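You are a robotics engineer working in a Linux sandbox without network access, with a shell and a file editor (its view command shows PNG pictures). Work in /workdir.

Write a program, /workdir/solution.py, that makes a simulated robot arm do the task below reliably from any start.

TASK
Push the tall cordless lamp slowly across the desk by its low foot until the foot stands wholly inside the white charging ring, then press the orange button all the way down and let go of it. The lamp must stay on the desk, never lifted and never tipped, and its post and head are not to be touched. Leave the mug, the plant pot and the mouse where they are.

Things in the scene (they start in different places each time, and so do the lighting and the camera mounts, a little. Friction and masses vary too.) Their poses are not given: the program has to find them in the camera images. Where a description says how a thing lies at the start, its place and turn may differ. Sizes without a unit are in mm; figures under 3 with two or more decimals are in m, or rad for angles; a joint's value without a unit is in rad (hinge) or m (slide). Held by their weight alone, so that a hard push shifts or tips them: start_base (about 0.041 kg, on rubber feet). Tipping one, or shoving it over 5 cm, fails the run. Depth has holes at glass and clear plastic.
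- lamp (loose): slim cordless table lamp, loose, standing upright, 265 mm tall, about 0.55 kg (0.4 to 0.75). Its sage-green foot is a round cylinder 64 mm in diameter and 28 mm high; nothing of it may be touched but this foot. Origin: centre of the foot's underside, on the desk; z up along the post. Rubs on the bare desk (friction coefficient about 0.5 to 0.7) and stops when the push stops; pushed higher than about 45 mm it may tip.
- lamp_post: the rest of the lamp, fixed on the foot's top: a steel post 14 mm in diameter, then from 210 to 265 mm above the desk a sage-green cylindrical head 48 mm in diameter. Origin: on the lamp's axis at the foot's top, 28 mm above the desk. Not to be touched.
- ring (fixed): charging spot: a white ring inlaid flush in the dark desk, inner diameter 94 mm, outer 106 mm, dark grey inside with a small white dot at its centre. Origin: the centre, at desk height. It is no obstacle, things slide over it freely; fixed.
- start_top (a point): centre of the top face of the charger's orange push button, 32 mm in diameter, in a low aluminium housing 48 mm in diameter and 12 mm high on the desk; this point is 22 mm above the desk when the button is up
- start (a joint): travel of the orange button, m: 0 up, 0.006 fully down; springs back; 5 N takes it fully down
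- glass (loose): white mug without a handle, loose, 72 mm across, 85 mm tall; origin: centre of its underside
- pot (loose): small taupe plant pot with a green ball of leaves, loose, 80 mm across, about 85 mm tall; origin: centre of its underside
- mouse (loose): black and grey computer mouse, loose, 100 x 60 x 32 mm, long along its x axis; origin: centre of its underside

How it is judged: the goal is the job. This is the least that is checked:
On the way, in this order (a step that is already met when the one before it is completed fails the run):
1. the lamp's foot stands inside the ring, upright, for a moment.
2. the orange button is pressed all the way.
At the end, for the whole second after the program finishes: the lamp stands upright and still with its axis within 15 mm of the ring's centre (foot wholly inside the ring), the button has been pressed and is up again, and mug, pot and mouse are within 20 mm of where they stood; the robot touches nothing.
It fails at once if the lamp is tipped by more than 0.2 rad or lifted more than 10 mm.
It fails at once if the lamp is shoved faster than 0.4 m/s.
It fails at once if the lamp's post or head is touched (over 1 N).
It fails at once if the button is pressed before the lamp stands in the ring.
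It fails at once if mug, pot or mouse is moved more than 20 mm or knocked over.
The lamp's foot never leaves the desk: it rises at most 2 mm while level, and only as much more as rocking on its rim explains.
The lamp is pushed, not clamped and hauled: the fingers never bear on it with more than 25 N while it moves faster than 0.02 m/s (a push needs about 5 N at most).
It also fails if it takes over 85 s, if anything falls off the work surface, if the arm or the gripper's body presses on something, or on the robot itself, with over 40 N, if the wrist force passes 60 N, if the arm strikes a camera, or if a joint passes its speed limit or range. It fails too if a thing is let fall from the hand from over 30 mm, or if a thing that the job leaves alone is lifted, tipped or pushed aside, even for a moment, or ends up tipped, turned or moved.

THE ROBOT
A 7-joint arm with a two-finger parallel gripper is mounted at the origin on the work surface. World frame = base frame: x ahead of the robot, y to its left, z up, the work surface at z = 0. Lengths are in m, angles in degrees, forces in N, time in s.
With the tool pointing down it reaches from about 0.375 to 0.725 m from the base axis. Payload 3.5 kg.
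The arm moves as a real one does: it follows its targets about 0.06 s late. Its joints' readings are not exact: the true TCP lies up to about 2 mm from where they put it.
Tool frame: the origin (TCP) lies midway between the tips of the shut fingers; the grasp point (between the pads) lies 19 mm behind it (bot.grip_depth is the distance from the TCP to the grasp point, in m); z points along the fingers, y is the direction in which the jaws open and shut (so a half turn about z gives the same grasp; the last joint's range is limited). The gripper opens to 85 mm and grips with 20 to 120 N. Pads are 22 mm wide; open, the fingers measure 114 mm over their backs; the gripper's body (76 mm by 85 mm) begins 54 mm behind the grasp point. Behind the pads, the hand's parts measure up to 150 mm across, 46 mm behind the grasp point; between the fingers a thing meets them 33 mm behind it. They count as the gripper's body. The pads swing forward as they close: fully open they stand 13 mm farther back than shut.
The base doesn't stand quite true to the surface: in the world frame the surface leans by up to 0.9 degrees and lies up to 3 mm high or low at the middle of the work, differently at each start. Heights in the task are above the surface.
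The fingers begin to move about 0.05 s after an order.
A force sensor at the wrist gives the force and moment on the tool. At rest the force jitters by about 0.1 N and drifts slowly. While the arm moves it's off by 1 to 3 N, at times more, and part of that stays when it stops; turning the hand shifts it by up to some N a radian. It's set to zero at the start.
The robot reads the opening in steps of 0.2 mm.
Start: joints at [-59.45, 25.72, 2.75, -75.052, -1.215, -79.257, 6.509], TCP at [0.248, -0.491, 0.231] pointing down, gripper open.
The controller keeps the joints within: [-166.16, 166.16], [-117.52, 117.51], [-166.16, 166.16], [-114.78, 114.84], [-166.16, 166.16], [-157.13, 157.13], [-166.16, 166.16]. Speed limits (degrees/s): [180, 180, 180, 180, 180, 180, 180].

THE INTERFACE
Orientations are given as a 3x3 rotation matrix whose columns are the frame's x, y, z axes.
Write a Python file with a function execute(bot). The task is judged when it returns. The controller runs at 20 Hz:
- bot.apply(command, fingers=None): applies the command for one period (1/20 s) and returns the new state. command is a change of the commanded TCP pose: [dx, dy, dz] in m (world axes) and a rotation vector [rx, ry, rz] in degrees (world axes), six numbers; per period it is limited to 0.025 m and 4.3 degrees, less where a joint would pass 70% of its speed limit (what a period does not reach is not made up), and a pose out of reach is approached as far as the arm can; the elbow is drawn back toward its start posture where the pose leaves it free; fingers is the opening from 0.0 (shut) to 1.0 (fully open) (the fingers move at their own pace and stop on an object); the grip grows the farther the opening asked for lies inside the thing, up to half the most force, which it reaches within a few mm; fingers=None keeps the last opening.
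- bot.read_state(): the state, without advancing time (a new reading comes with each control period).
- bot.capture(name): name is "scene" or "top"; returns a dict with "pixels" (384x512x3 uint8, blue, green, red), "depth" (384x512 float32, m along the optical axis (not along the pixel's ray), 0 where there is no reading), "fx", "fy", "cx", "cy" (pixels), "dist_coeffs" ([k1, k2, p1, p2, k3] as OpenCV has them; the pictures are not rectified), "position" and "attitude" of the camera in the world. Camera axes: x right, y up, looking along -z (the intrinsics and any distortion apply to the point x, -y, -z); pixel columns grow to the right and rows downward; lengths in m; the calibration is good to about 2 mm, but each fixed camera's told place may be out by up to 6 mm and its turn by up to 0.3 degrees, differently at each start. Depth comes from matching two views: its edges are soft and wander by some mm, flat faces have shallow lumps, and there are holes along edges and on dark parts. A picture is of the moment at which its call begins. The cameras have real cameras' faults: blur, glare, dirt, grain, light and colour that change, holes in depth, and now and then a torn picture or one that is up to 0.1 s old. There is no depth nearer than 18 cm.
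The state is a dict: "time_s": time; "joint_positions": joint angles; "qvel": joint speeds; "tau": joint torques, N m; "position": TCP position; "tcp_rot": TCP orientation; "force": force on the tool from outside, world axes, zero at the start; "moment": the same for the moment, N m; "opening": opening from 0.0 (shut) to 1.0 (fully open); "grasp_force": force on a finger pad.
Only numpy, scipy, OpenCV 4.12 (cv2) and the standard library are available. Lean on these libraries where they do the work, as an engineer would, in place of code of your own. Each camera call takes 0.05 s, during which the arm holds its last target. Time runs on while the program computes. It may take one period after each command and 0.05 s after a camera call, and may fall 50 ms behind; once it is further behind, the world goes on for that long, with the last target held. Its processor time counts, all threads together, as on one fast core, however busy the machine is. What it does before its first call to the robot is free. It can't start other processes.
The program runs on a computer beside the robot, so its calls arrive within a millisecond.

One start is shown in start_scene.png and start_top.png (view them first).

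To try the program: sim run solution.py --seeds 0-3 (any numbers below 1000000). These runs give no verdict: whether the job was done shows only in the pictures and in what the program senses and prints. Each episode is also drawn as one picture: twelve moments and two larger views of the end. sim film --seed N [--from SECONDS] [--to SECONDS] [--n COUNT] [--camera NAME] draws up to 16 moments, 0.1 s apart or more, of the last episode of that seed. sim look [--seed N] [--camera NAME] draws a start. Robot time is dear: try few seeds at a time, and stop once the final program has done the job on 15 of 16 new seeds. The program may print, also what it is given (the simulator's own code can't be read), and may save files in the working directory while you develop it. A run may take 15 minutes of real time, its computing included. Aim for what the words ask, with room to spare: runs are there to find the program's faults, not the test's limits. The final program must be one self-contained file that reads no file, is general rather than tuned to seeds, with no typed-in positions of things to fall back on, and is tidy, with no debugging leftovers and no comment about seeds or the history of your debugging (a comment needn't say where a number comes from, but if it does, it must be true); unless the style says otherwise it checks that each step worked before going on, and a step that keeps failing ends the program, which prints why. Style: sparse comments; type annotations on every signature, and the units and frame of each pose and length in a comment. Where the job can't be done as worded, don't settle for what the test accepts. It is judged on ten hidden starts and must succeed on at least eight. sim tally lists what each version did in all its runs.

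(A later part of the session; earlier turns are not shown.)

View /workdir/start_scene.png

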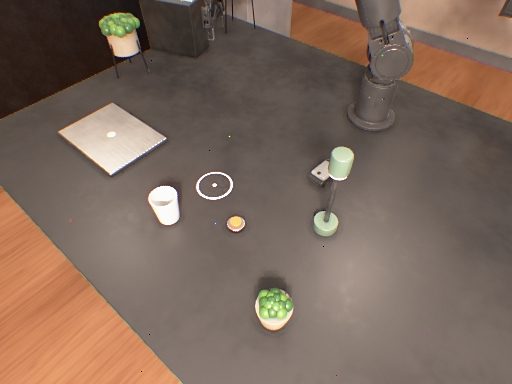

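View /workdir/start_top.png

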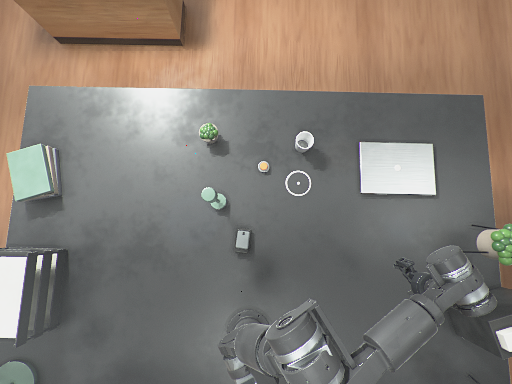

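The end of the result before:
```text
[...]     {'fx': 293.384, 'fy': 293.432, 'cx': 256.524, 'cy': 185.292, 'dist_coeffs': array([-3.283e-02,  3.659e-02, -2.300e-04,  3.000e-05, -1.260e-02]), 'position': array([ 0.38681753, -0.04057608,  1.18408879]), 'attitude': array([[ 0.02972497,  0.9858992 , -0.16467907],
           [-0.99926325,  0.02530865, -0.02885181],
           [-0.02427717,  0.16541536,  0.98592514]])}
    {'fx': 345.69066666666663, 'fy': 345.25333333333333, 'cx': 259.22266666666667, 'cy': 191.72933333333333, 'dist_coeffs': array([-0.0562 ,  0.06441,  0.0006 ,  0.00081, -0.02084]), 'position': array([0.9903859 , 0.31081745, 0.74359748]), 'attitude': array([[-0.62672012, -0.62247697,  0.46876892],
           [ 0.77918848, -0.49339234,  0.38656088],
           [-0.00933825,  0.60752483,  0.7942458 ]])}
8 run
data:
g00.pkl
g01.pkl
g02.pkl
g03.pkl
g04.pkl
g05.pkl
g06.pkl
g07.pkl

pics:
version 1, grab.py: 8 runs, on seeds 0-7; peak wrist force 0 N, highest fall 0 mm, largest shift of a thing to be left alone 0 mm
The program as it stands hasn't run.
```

```bash
cd /workdir; cat > v.py <<'E'
import pickle,cv2,numpy as np
order=[3,2,1,0,7,4,5,6]
D=[pickle.load(open(f'data/g{k:02d}.pkl','rb')) for k in order]
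for n in('top','scene'):
    ims=[d[n][0]['pixels'] for d in D]
    cv2.imwrite(f'/tmp/{n}.png',np.vstack([np.hstack(ims[i:i+3]+[np.zeros_like(ims[0])]*(3-len(ims[i:i+3]))) for i in(0,3,6)]))
print(D[0]['gd'])
E
python3 v.py; sim look --seed 0 --camera x; python3 -c "import matplotlib"
```

View /tmp/top.png

View /tmp/scene.png

```text
0.0187
refused: cameras: scene, top
Traceback (most recent call last):
  File "<string>", line 1, in <module>
    import matplotlib
ModuleNotFoundError: No module named 'matplotlib'
```

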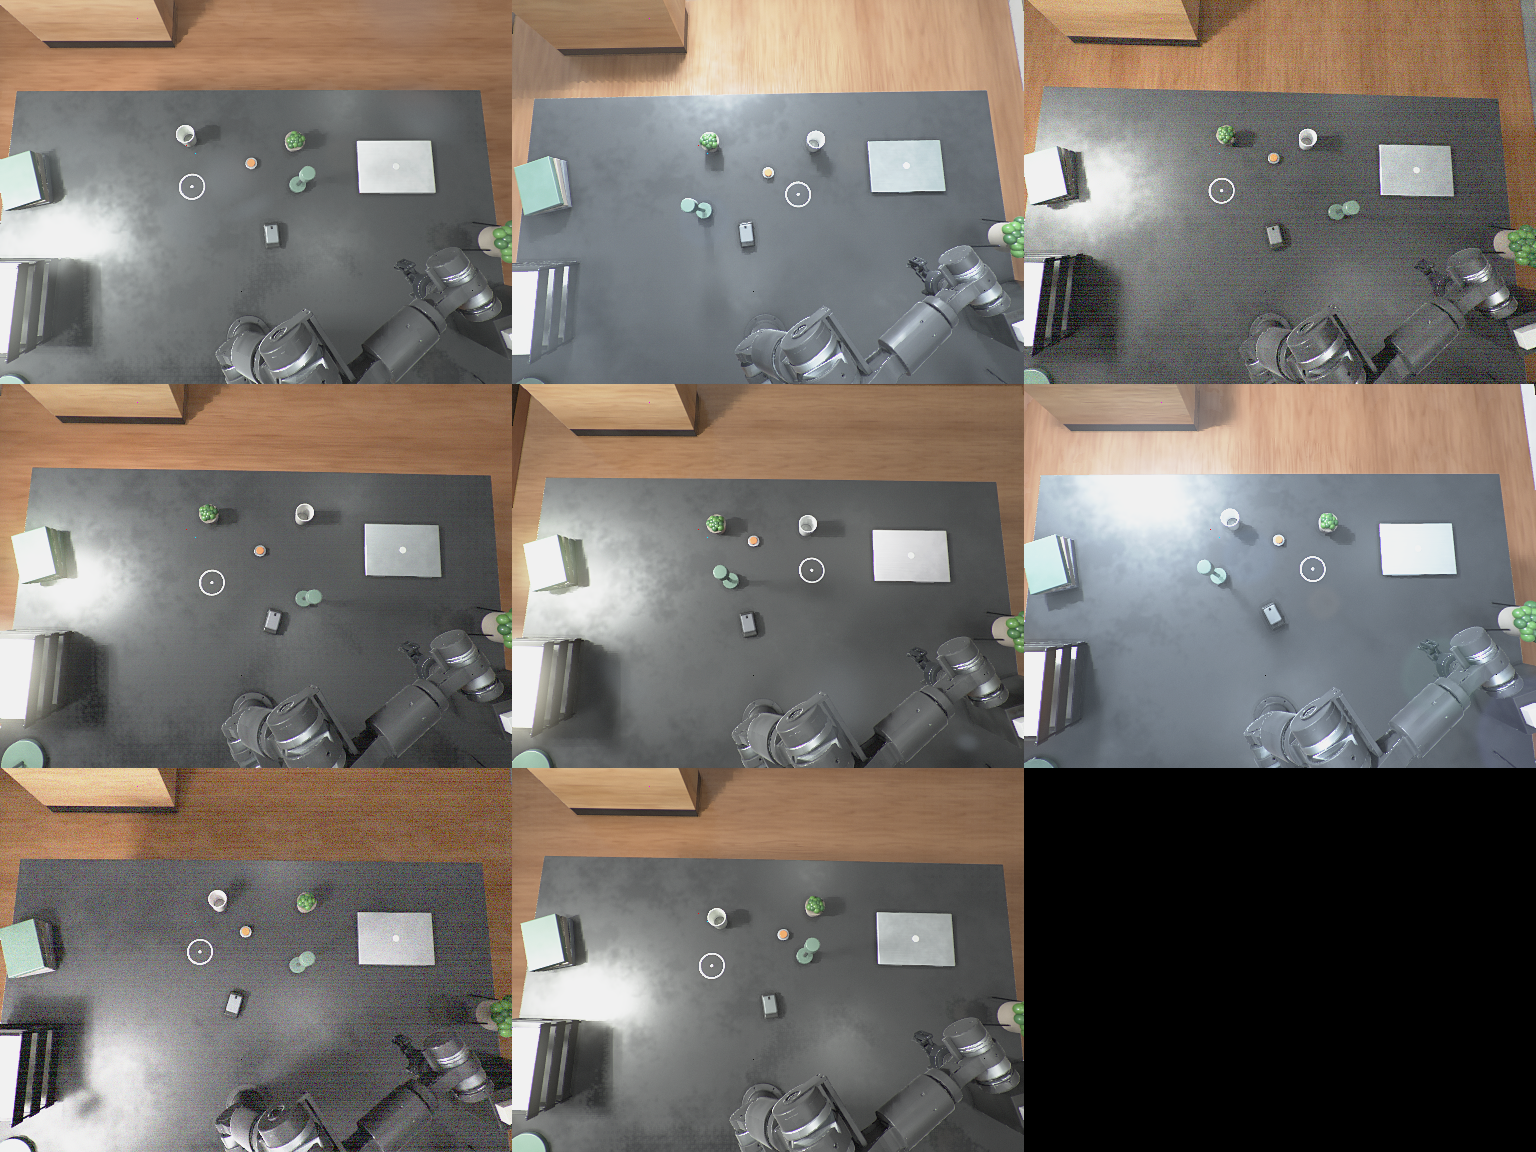

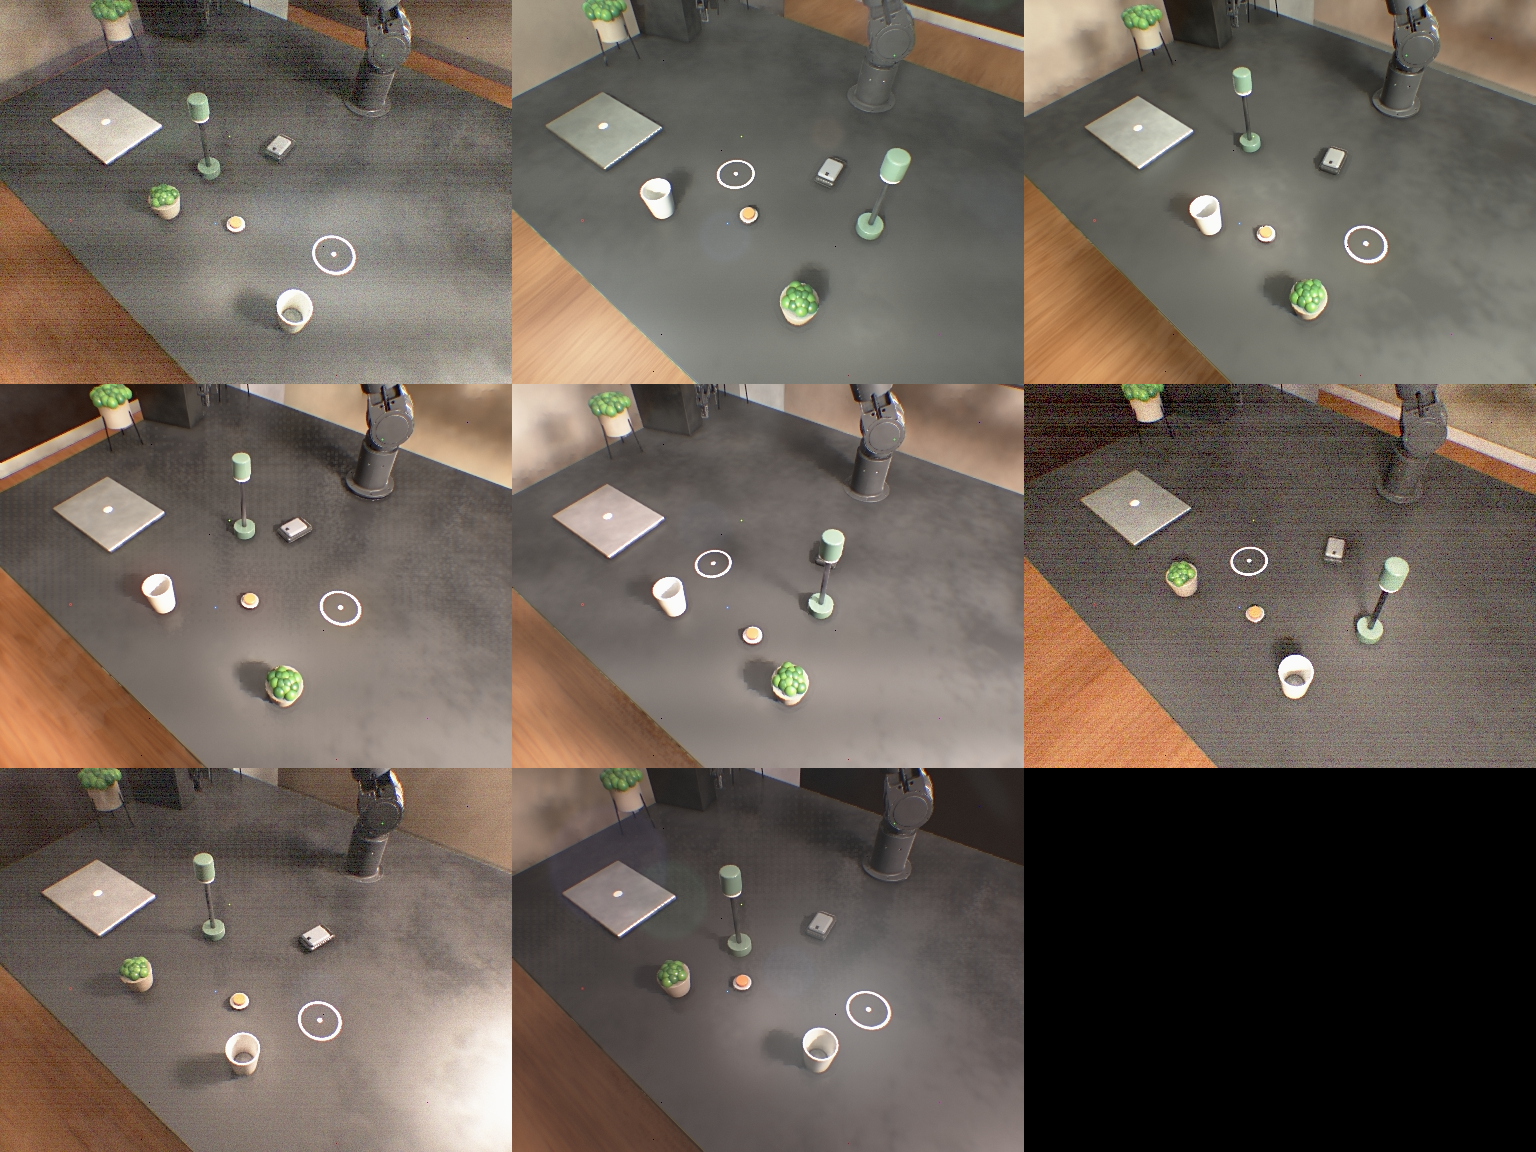

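```bash
cd /workdir; cat > v2.py <<'E'
import pickle,cv2,numpy as np
order=[3,2,1,0,7,4,5,6]
D=[pickle.load(open(f'data/g{k:02d}.pkl','rb')) for k in order]
def K(c): return np.array([[c['fx'],0,c['cx']],[0,c['fy'],c['cy']],[0,0,1]])
def cloud(c,dep):
    v,u=np.mgrid[:384,:512]
    p=cv2.undistortPoints(np.stack([u,v],-1).reshape(-1,1,2).astype(np.float32),K(c),c['dist_coeffs']).reshape(384,512,2)
    r=np.dstack([p[...,0],-p[...,1],-np.ones((384,512))])@c['attitude'].T
    return c['position']+r*dep[...,None]
def proj(c,P):
    q=(P.reshape(-1,3)-c['position'])@c['attitude']*[1,-1,-1]
    return cv2.projectPoints(q,np.zeros(3),np.zeros(3),K(c),c['dist_coeffs'])[0].reshape(P.shape[:-1]+(2,)).astype(np.float32)
if __name__=='__main__':
  rows=[]
  for i,d in enumerate(D):
    row=[]
    for n in('top','scene'):
        c=d[n][0]
        ds=np.array([x['depth'] for x in d[n]]);ds[ds==0]=np.nan
        dep=np.nanmedian(ds,0)
        P=cloud(c,dep)
        m=(P[...,0]>.25)&(P[...,0]<.8)&(abs(P[...,1])<.35)&(abs(P[...,2])<.015)
        Q=P[m]
        for _ in range(4):
            A=np.c_[Q[:,0]-.5,Q[:,1],np.ones(len(Q))];w=np.linalg.lstsq(A,Q[:,2],rcond=None)[0];r=Q[:,2]-A@w;Q=Q[abs(r)<2.5*r.std()]
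        print(i,n,np.degrees(w[:2]).round(2),(w[2]*1e3).round(1),(r.std()*1e3).round(2),np.nanmedian(np.nanstd(ds,0)[m])*1e3,np.isnan(ds[0]).mean())
        h=P[...,2]-(w[0]*(P[...,0]-.5)+w[1]*P[...,1]+w[2])
        X,Y=np.meshgrid(np.arange(.85,.2,-.002),np.arange(.4,-.4,-.002),indexing='ij')
        uv=proj(c,np.dstack([X,Y,w[0]*(X-.5)+w[1]*Y+w[2]]))
        im=np.median([x['pixels'] for x in d[n]],0).astype(np.uint8)
        row.append(cv2.remap(im,uv,None,cv2.INTER_CUBIC))
        hh=cv2.applyColorMap(np.clip(np.nan_to_num(h+.01)/.06*255,0,255).astype(np.uint8),cv2.COLORMAP_JET);hh[np.isnan(h)]=0
        row.append(cv2.remap(hh,uv,None,cv2.INTER_NEAREST))
    rows.append(np.hstack(row))
  cv2.imwrite('/tmp/a.png',np.vstack(rows[:4]));cv2.imwrite('/tmp/b.png',np.vstack(rows[4:]))
E
python3 v2.py 2>/dev/null
```

View /tmp/a.png

View /tmp/b.png

```text
0 top [0.01 0.54] 5.9 1.46 1.9367229 0.022913614908854168
0 scene [-0.3   0.68] 4.0 1.05 1.4461569 0.022165934244791668
1 top [-0.79  0.23] -1.0 1.56 2.0104096 0.023040771484375
1 scene [-0.68  0.12] -3.5 0.98 1.39952 0.0203704833984375
2 top [0.31 0.64] 3.7 1.5 2.0020003 0.024251302083333332
2 scene [0.17 0.91] -4.7 1.04 1.4499724 0.023127237955729168
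3 top [0.78 0.07] -3.5 1.5 2.006699 0.024454752604166668
3 scene [0.92 0.14] -4.9 1.02 1.4407811 0.020726521809895832
4 top [-0.61 -0.15] -4.3 1.56 2.0386615 0.0234375
4 scene [-0.69 -0.07] 9.0 1.02 1.4414426 0.023325602213541668
5 top [-0.07  0.74] -3.4 1.51 1.9788153 0.023976643880208332
5 scene [-0.13  0.62] 0.2 1.02 1.4285221 0.02325439453125
6 top [-0.58 -0.11] 2.6 1.49 1.9715149 0.023213704427083332
6 scene [-0.49  0.17] 5.0 1.02 1.423179 0.021123250325520832
7 top [0.57 0.65] 0.6 1.48 1.9621341 0.023081461588541668
7 scene [0.2  0.77] -0.9 1.0 1.3653742 0.021418253580729168
```

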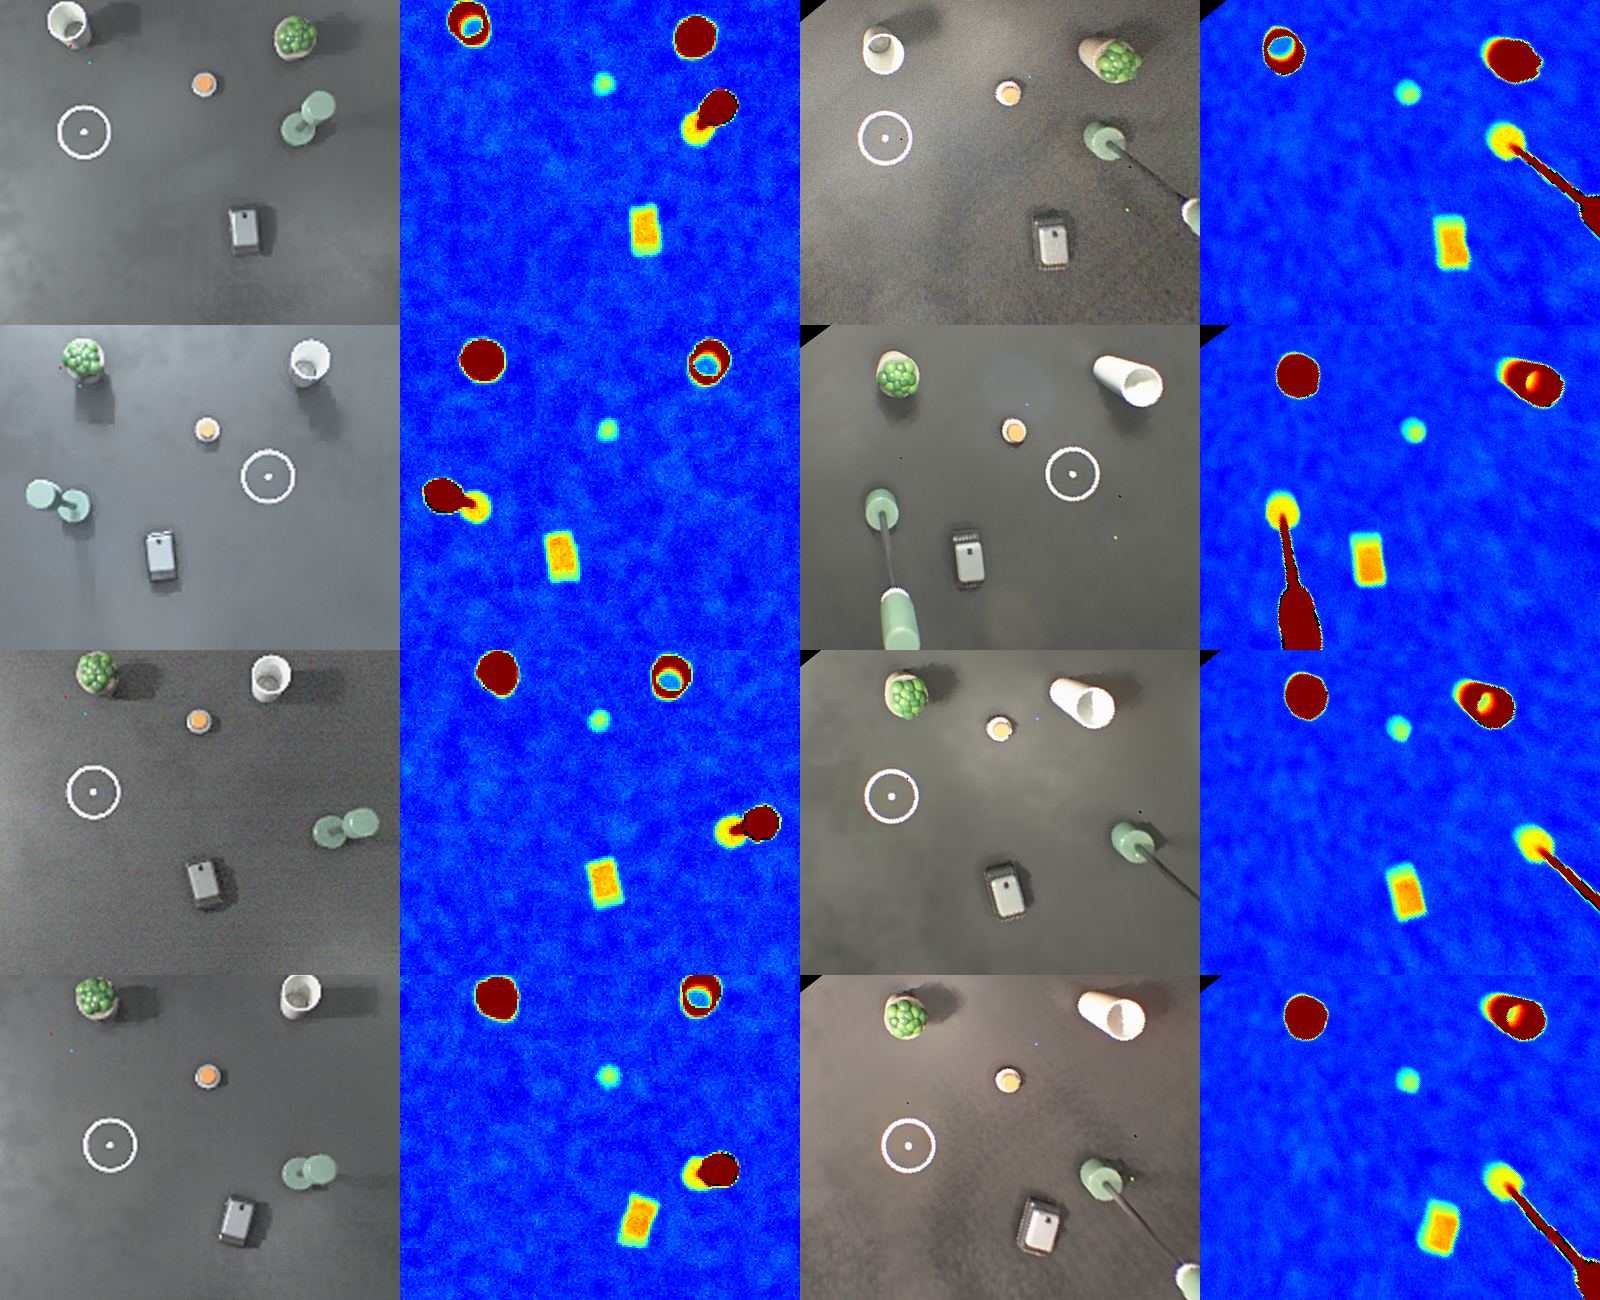

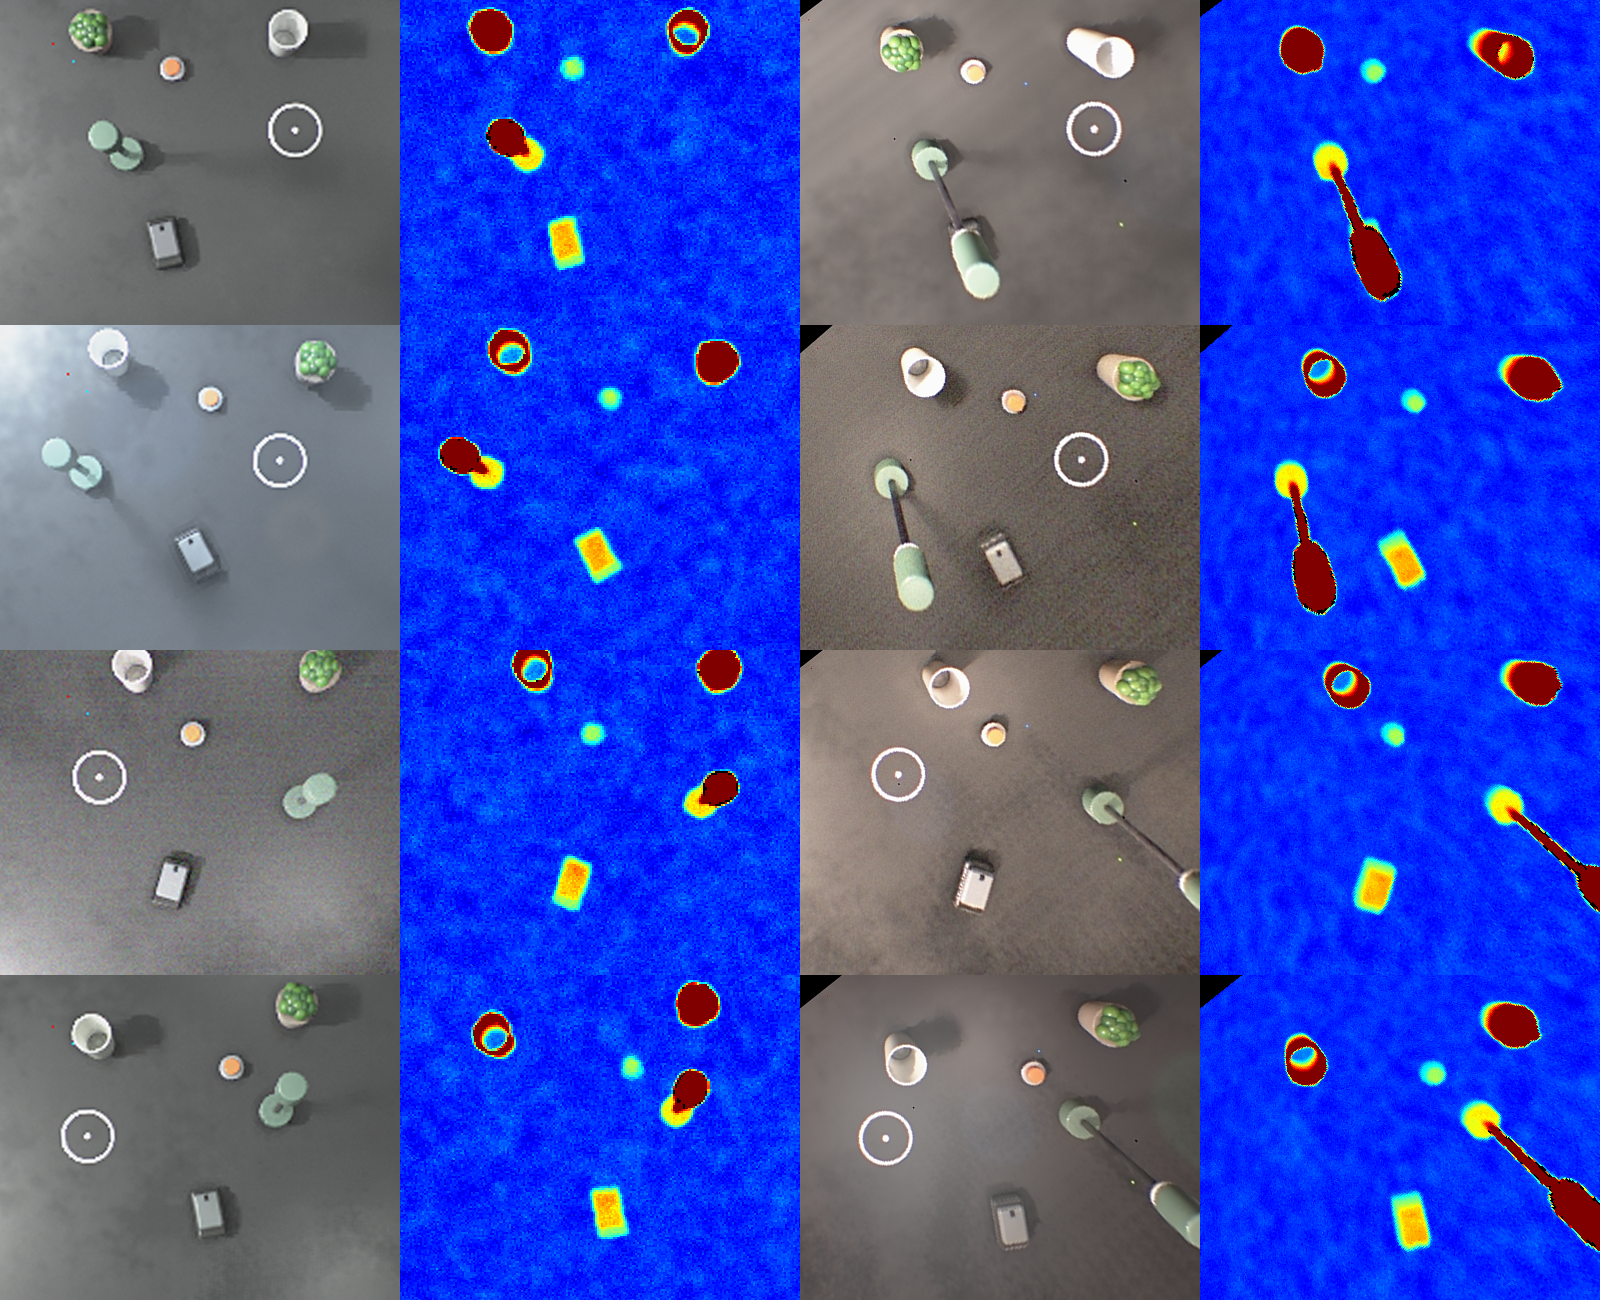

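```bash
cd /workdir; cat > probe.py <<'E'
import pickle, numpy as np
from scipy.spatial.transform import Rotation as Ro
def ori(head,tilt,flip=1):
    d=np.array([np.cos(np.radians(head)),np.sin(np.radians(head)),0]);t=np.radians(tilt)
    z=d*np.sin(t)+[0,0,-np.cos(t)];x=flip*(d*np.cos(t)+[0,0,np.sin(t)])
    return np.c_[x,np.cross(z,x),z]
def execute(bot):
    log=[];pics={}
    s=bot.read_state();T=[s['position'].copy(),s['tcp_rot'].copy()]
    def step(p,R,f=None):
        s=bot.apply(np.r_[p-T[0],Ro.from_matrix(R@T[1].T).as_rotvec(degrees=True)],f);T[:]=p,R
        log.append(dict(s,cmd=p.copy()));return s
    def move(p,R,f=None,v=.2):
        p=np.array(p,float);p0,R0=T;w=Ro.from_matrix(R@R0.T).as_rotvec()
        n=int(max(np.linalg.norm(p-p0)/v,np.linalg.norm(w)/.9,.2)*30)
        for i in range(1,n+1):
            u=i/n;u=u*u*(3-2*u);step(p0+u*(p-p0),Ro.from_rotvec(u*w).as_matrix()@R0,f)
        for _ in range(6):s=step(p,R)
        print(round(s['time_s'],1),((s['position']-p)*1e3).round(1),s['joint_positions'].round(0),s['force'].round(1),round(s['opening'],3))
    def shot(k): pics[k]=(bot.read_state(),[bot.capture('top') for _ in range(2)],[bot.capture('scene') for _ in range(2)])
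    move([.25,-.42,.34],ori(-60,0),.45)
    move([.42,-.1,.34],ori(0,0))
    move([.5,.15,.34],ori(90,20))
    move([.56,.2,.12],ori(90,35))
    move([.56,.2,.035],ori(90,35));shot('tilt')
    f0=bot.read_state()['force']
    for i in range(200):
        s=step(T[0]-[0,0,.0003],T[1])
        if s['force'][2]-f0[2]>4:break
    for l in log[-12:]:print((l['cmd'][2]*1e3).round(2),(l['position'][2]*1e3).round(2),(l['force']-f0).round(2))
    for i in range(6):
        l=step(*T);print((l['position'][2]*1e3).round(2),(l['force']-f0).round(2))
    move([.56,.2,.12],ori(90,35))
    move([.58,.15,.12],ori(0,0),0);shot('shut')
    move([.60,.15,.05],ori(90,0),0);shot('shut90')
    move([.70,.08,.12],ori(60,0),0)
    move([.55,.3,.15],ori(-90,35),.45)
    move([.58,.33,.04],ori(-90,35));shot('tilt2')
    move([.58,.33,.33],ori(-90,35))
    pickle.dump((log,pics),open('data/probe.pk','wb'))
E
sim run probe.py --seeds 0; ls pics
```

```text
seed 0: ran (34.1 s)
  peaks (forces smoothed over 0.04 s; joint_speed as a share of its limit): {'wrist_N': 6.33, 'joint_speed': 0.7}
  printed:
    1.2 [-1.8 -0.3  1.7] [-56.  15.   3. -72.  -1. -92.   8.] [-0.1  0.1 -0.3] 0.45
    4.2 [-2.1 -1.4  1.5] [-18.   6.  13. -84.  -1. -90.  -5.] [-5.3 -1.9 -0. ] 0.45
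    7.2 [-2.2 -1.   1.5] [ -2.  15.  16. -73.  15. -88. -76.] [-4.5 -8.9 -1.5] 0.45
    9.2 [-2.  -1.   1.4] [ -4.  33.  16. -85.  31. -61. -96.] [-4.5 -8.6 -2.2] 0.45
    10.2 [-2.4 -1.   1. ] [  -5.   41.   16.  -88.   32.  -52. -102.] [-4.4 -8.4 -2.2] 0.45
    9.5 11.21 [-0.04  0.3  -0.02]
    9.2 10.91 [-0.11  0.02 -0.1 ]
    8.9 10.61 [ 0.04  0.11 -0.14]
    8.6 10.31 [-0.11  0.05 -0.11]
    8.3 10.02 [-0.05  0.11 -0.1 ]
    8.0 9.72 [-0.09  0.07 -0.18]
    7.7 9.42 [-0.14  0.   -0.18]
    7.4 9.11 [-0.06  0.08 -0.24]
    7.1 8.82 [-0.09  0.07 -0.23]
    6.8 8.53 [-0.12 -0.15  0.94]
    6.5 8.42 [-0.79 -0.61  3.96]
    6.2 8.37 [-0.92 -1.    5.83]
    8.36 [-0.57 -0.57  6.47]
    8.37 [-0.52 -0.42  6.35]
    8.37 [-0.52 -0.7   6.19]
    8.37 [-0.61 -0.92  6.31]
    8.37 [-0.64 -0.87  6.19]
    8.37 [-0.54 -0.78  6.17]
    16.6 [-2.3 -1.1  1.4] [ -4.  33.  15. -85.  31. -61. -96.] [-4.5 -8.5 -2.5] 0.45
    19.6 [-2.1 -0.3  0.5] [ 24.  39.  -8. -73.   5. -69.  16.] [-5.3 -1.6 -0. ] 0.0
    22.8 [-2.6 -1.4  1.3] [ 12.  42.  11. -78.  -8. -61. -65.] [-4.2 -9.4 -0.1] 0.0
    24.3 [-1.9  1.1  1.2] [  7.  51.   9. -48.  -7. -81. -46.] [-5.8 -6.9 -0.3] 0.0
    29.0 [-1.9 -0.7  0.1] [  49.   64.  -12.  -36.  -15. -104.  130.] [ 2.5 -2.1 -2.2] 0.45
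    30.1 [-2.  -0.8  0.2] [  46.   77.   -3.  -23.  -22. -105.  134.] [ 2.  -2.1 -2.2] 0.45
    32.8 [-20.5 -23.  -69.2] [  31.   65.   82.  -19. -104. -136.  124.] [ 2.2 -2.2 -2.6] 0.45
seed 0 drawn, picture: /workdir/pics/film_9_0.png
1 run
film_9_0.png
```

View /workdir/pics/film_9_0.png

```bash
cd /workdir; cat > v3.py <<'E'
import pickle,cv2,numpy as np
from v2 import *
from scipy.optimize import least_squares
from scipy.spatial.transform import Rotation as Ro
log,pics=pickle.load(open('data/probe.pk','rb'))
cv2.imwrite('/tmp/a.png',np.hstack([np.vstack([pics[k][j][0]['pixels'] for k in pics]) for j in (1,2)]))
Q=np.radians([l['joint_positions'] for l in log[::5]]);P=np.array([l['position'] for l in log[::5]]);R=np.array([l['tcp_rot'] for l in log[::5]])
import itertools
def rots(Q,sg):
    M=[np.tile(np.eye(3),(len(Q),1,1))]
    for i in range(7):
        ax=np.array([0,0,1.]) if i%2==0 else np.array([0,1.,0])
        M.append(M[-1]@Ro.from_rotvec(Q[:,i,None]*ax*sg[i]).as_matrix())
    return M
best=min(itertools.product([1,-1],repeat=7),key=lambda sg:(rots(Q,sg)[-1].transpose(0,2,1)@R).std(0).sum())
M=rots(Q,best);E=M[-1].transpose(0,2,1)@R;print(best,E.mean(0).round(3),E.std(0).sum())
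# link offsets
cols=[(0,2),(1,0),(2,2),(3,0),(4,0),(4,2),(5,0),(6,0),(6,2),(1,1),(3,1),(5,1)]
A=np.stack([M[i][:,:,j].ravel() for i,j in cols],1);w=np.linalg.lstsq(A,P.ravel(),rcond=None)[0]
print(dict(zip(cols,w.round(4))),(A@w-P.ravel()).std())
# hand envelope in tool frame
for k,(s,t,sc) in pics.items():
    C=np.vstack([cloud(c,c['depth'])[c['depth']>0] for c in (t[0],sc[0])]);C=C[C[:,2]>.04]
    L=(C-s['position'])@s['tcp_rot'];print(k)
    for z in np.arange(0.02,.42,.02):
        m=(-L[:,2]>z)&(-L[:,2]<z+.02)&(np.hypot(L[:,0],L[:,1])<.11)
        if m.sum()>5:print(f' {z:.2f}',(np.percentile(L[m,0],[1,99])*1e3).round(),(np.percentile(L[m,1],[1,99])*1e3).round())
E
python3 v3.py
```

View /tmp/a.png

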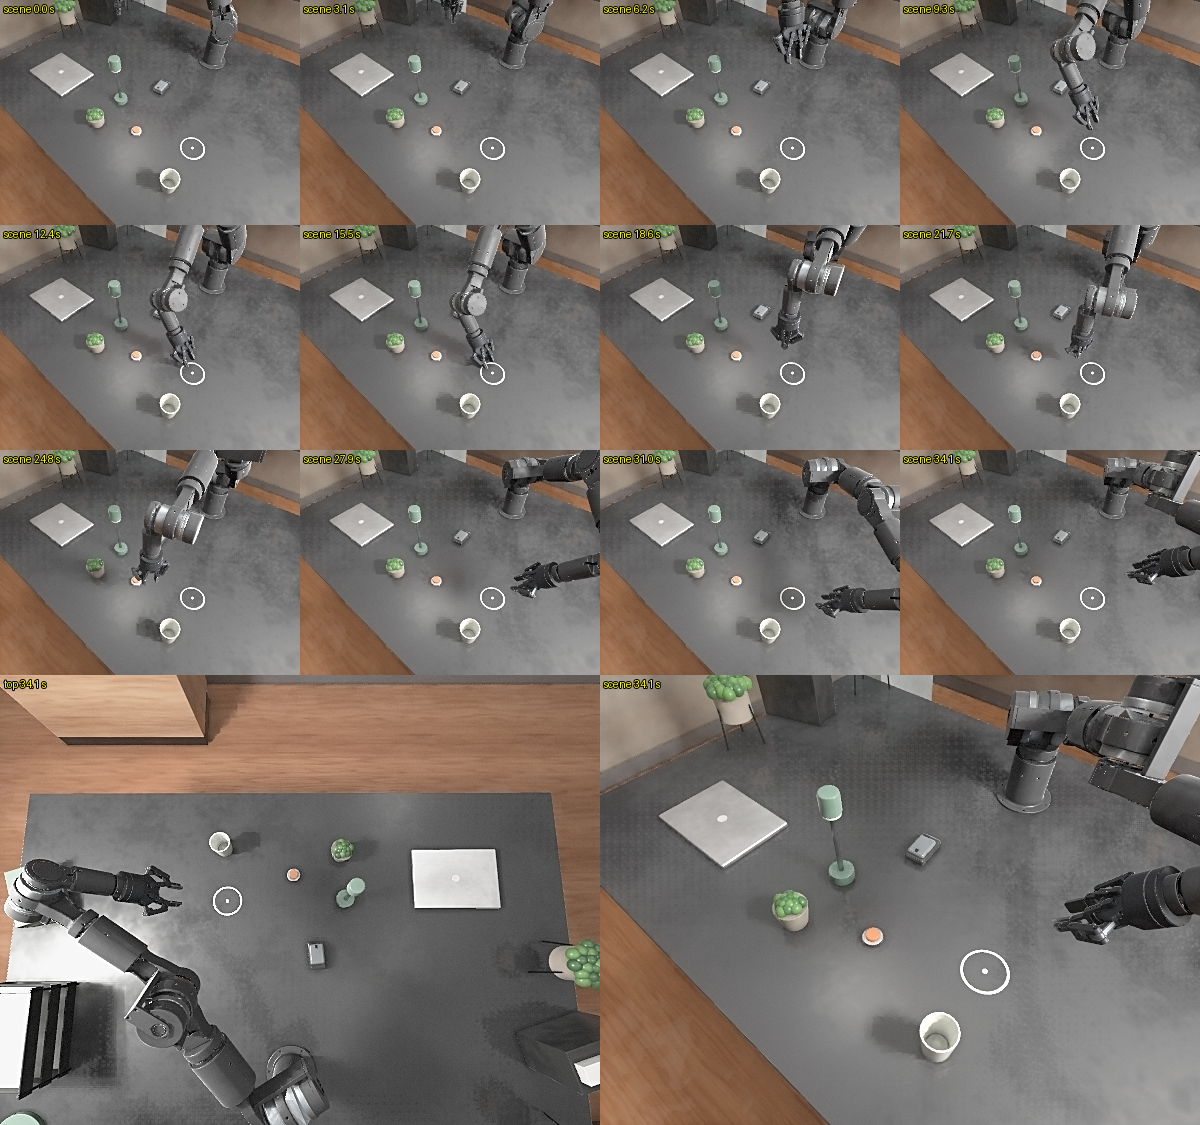

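```text
(1, 1, 1, -1, 1, -1, 1) [[-1.  0. -0.]
 [-0. -1.  0.]
 [ 0. -0.  1.]] 6.566652914081305e-15
{(0, 2): np.float64(0.2478), (1, 0): np.float64(0.0), (2, 2): np.float64(0.4157), (3, 0): np.float64(-0.0), (4, 0): np.float64(-0.0), (4, 2): np.float64(0.3697), (5, 0): np.float64(-0.0), (6, 0): np.float64(-0.0), (6, 2): np.float64(0.3207), (1, 1): np.float64(0.0709), (3, 1): np.float64(-0.0679), (5, 1): np.float64(-0.0567)} 4.1513017370761487e-16
tilt
 0.02 [-38.  13.] [-74.  54.]
 0.04 [-60.  16.] [-82.  45.]
 0.06 [-39.  18.] [-63.  53.]
 0.08 [-32.  19.] [-85.  59.]
 0.10 [-12.  21.] [-65.  57.]
 0.12 [-14.  38.] [-45.  31.]
 0.14 [-23.  40.] [-40.  31.]
 0.16 [-32.  40.] [-36.  30.]
 0.18 [-20.  43.] [-41.  21.]
 0.20 [-38.  32.] [-74.  24.]
 0.22 [-14.  33.] [-54.  24.]
 0.24 [-15.  49.] [-39.  25.]
 0.26 [-10.  88.] [-13.  24.]
 0.28 [-16. 101.] [-73.  40.]
 0.30 [-69. 103.] [-40.  53.]
 0.32 [-45. 101.] [-69.  54.]
 0.34 [-11. 108.] [-61.  49.]
 0.36 [ 23. 103.] [-64.  29.]
 0.38 [45. 93.] [-65. -21.]
 0.40 [43. 97.] [-69. -41.]
shut
 0.02 [-50.  15.] [-39.  37.]
 0.04 [-23.  22.] [-43.  46.]
 0.06 [-28.  13.] [-54.  59.]
 0.08 [-75.  15.] [-57.  62.]
 0.10 [-26.  21.] [-45.  50.]
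 0.12 [-38.  33.] [-36.  36.]
 0.14 [-32.  33.] [-35.  46.]
 0.16 [-32.  33.] [-34.  35.]
 0.18 [-60.  23.] [-23.  33.]
 0.20 [-67.  25.] [-25.  31.]
 0.22 [-40.  40.] [-25.  37.]
 0.24 [-24.  27.] [-25.  37.]
 0.26 [-23.  27.] [-34.  30.]
 0.28 [-44.  29.] [-94.  20.]
 0.30 [-59.  35.] [-108.   16.]
 0.32 [-74.  33.] [-109.   15.]
 0.34 [-105.   26.] [-108.   11.]
 0.36 [-106.    3.] [-100.    5.]
 0.38 [-109.  -86.] [-40.   4.]
shut90
 0.02 [-9. 26.] [-102.   17.]
 0.04 [-24.  13.] [-35.  37.]
 0.06 [-71.  19.] [-68.  63.]
 0.08 [-44.  19.] [-64.  63.]
 0.10 [-61.  23.] [-39.  56.]
 0.12 [-56.  34.] [-37.  32.]
 0.14 [-44.  35.] [-34.  32.]
 0.16 [-36.  34.] [-32.  31.]
 0.18 [-29.  25.] [-24.  30.]
 0.20 [-29.  26.] [-101.   25.]
 0.22 [-29.  26.] [-30.  25.]
 0.24 [-30.  26.] [-56.  33.]
 0.26 [-29.  33.] [-25.  27.]
 0.28 [-27.  81.] [-66.  24.]
 0.30 [-19. 108.] [-57.  30.]
 0.32 [-21. 108.] [-64.  31.]
 0.34 [-14. 105.] [-81.  25.]
 0.36 [-12.  93.] [-102.   -3.]
 0.38 [-21.  35.] [-105.  -69.]
 0.40 [-21.  30.] [-109.  -87.]
tilt2
 0.02 [-42.  13.] [-63.  77.]
 0.04 [-56.  15.] [-62.  64.]
 0.06 [-90.  18.] [-69.  64.]
 0.08 [-24.  21.] [-70.  70.]
 0.10 [-26.  26.] [-62.  63.]
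 0.12 [-33.  39.] [-37.  38.]
 0.14 [-58.  39.] [-47.  36.]
 0.16 [-39.  40.] [-36.  33.]
 0.18 [-43.  29.] [-29.  52.]
 0.20 [-31.  31.] [-30.  50.]
 0.22 [-45.  32.] [-27.  32.]
 0.24 [-35.  32.] [-25.  57.]
 0.26 [-34.  49.] [-28. 100.]
 0.28 [-29.  58.] [-27.  99.]
 0.30 [-49.  58.] [-40. 100.]
 0.32 [-53.  35.] [-31.  99.]
 0.34 [-76.  25.] [-23.  89.]
 0.36 [-54. -20.] [20. 51.]
```

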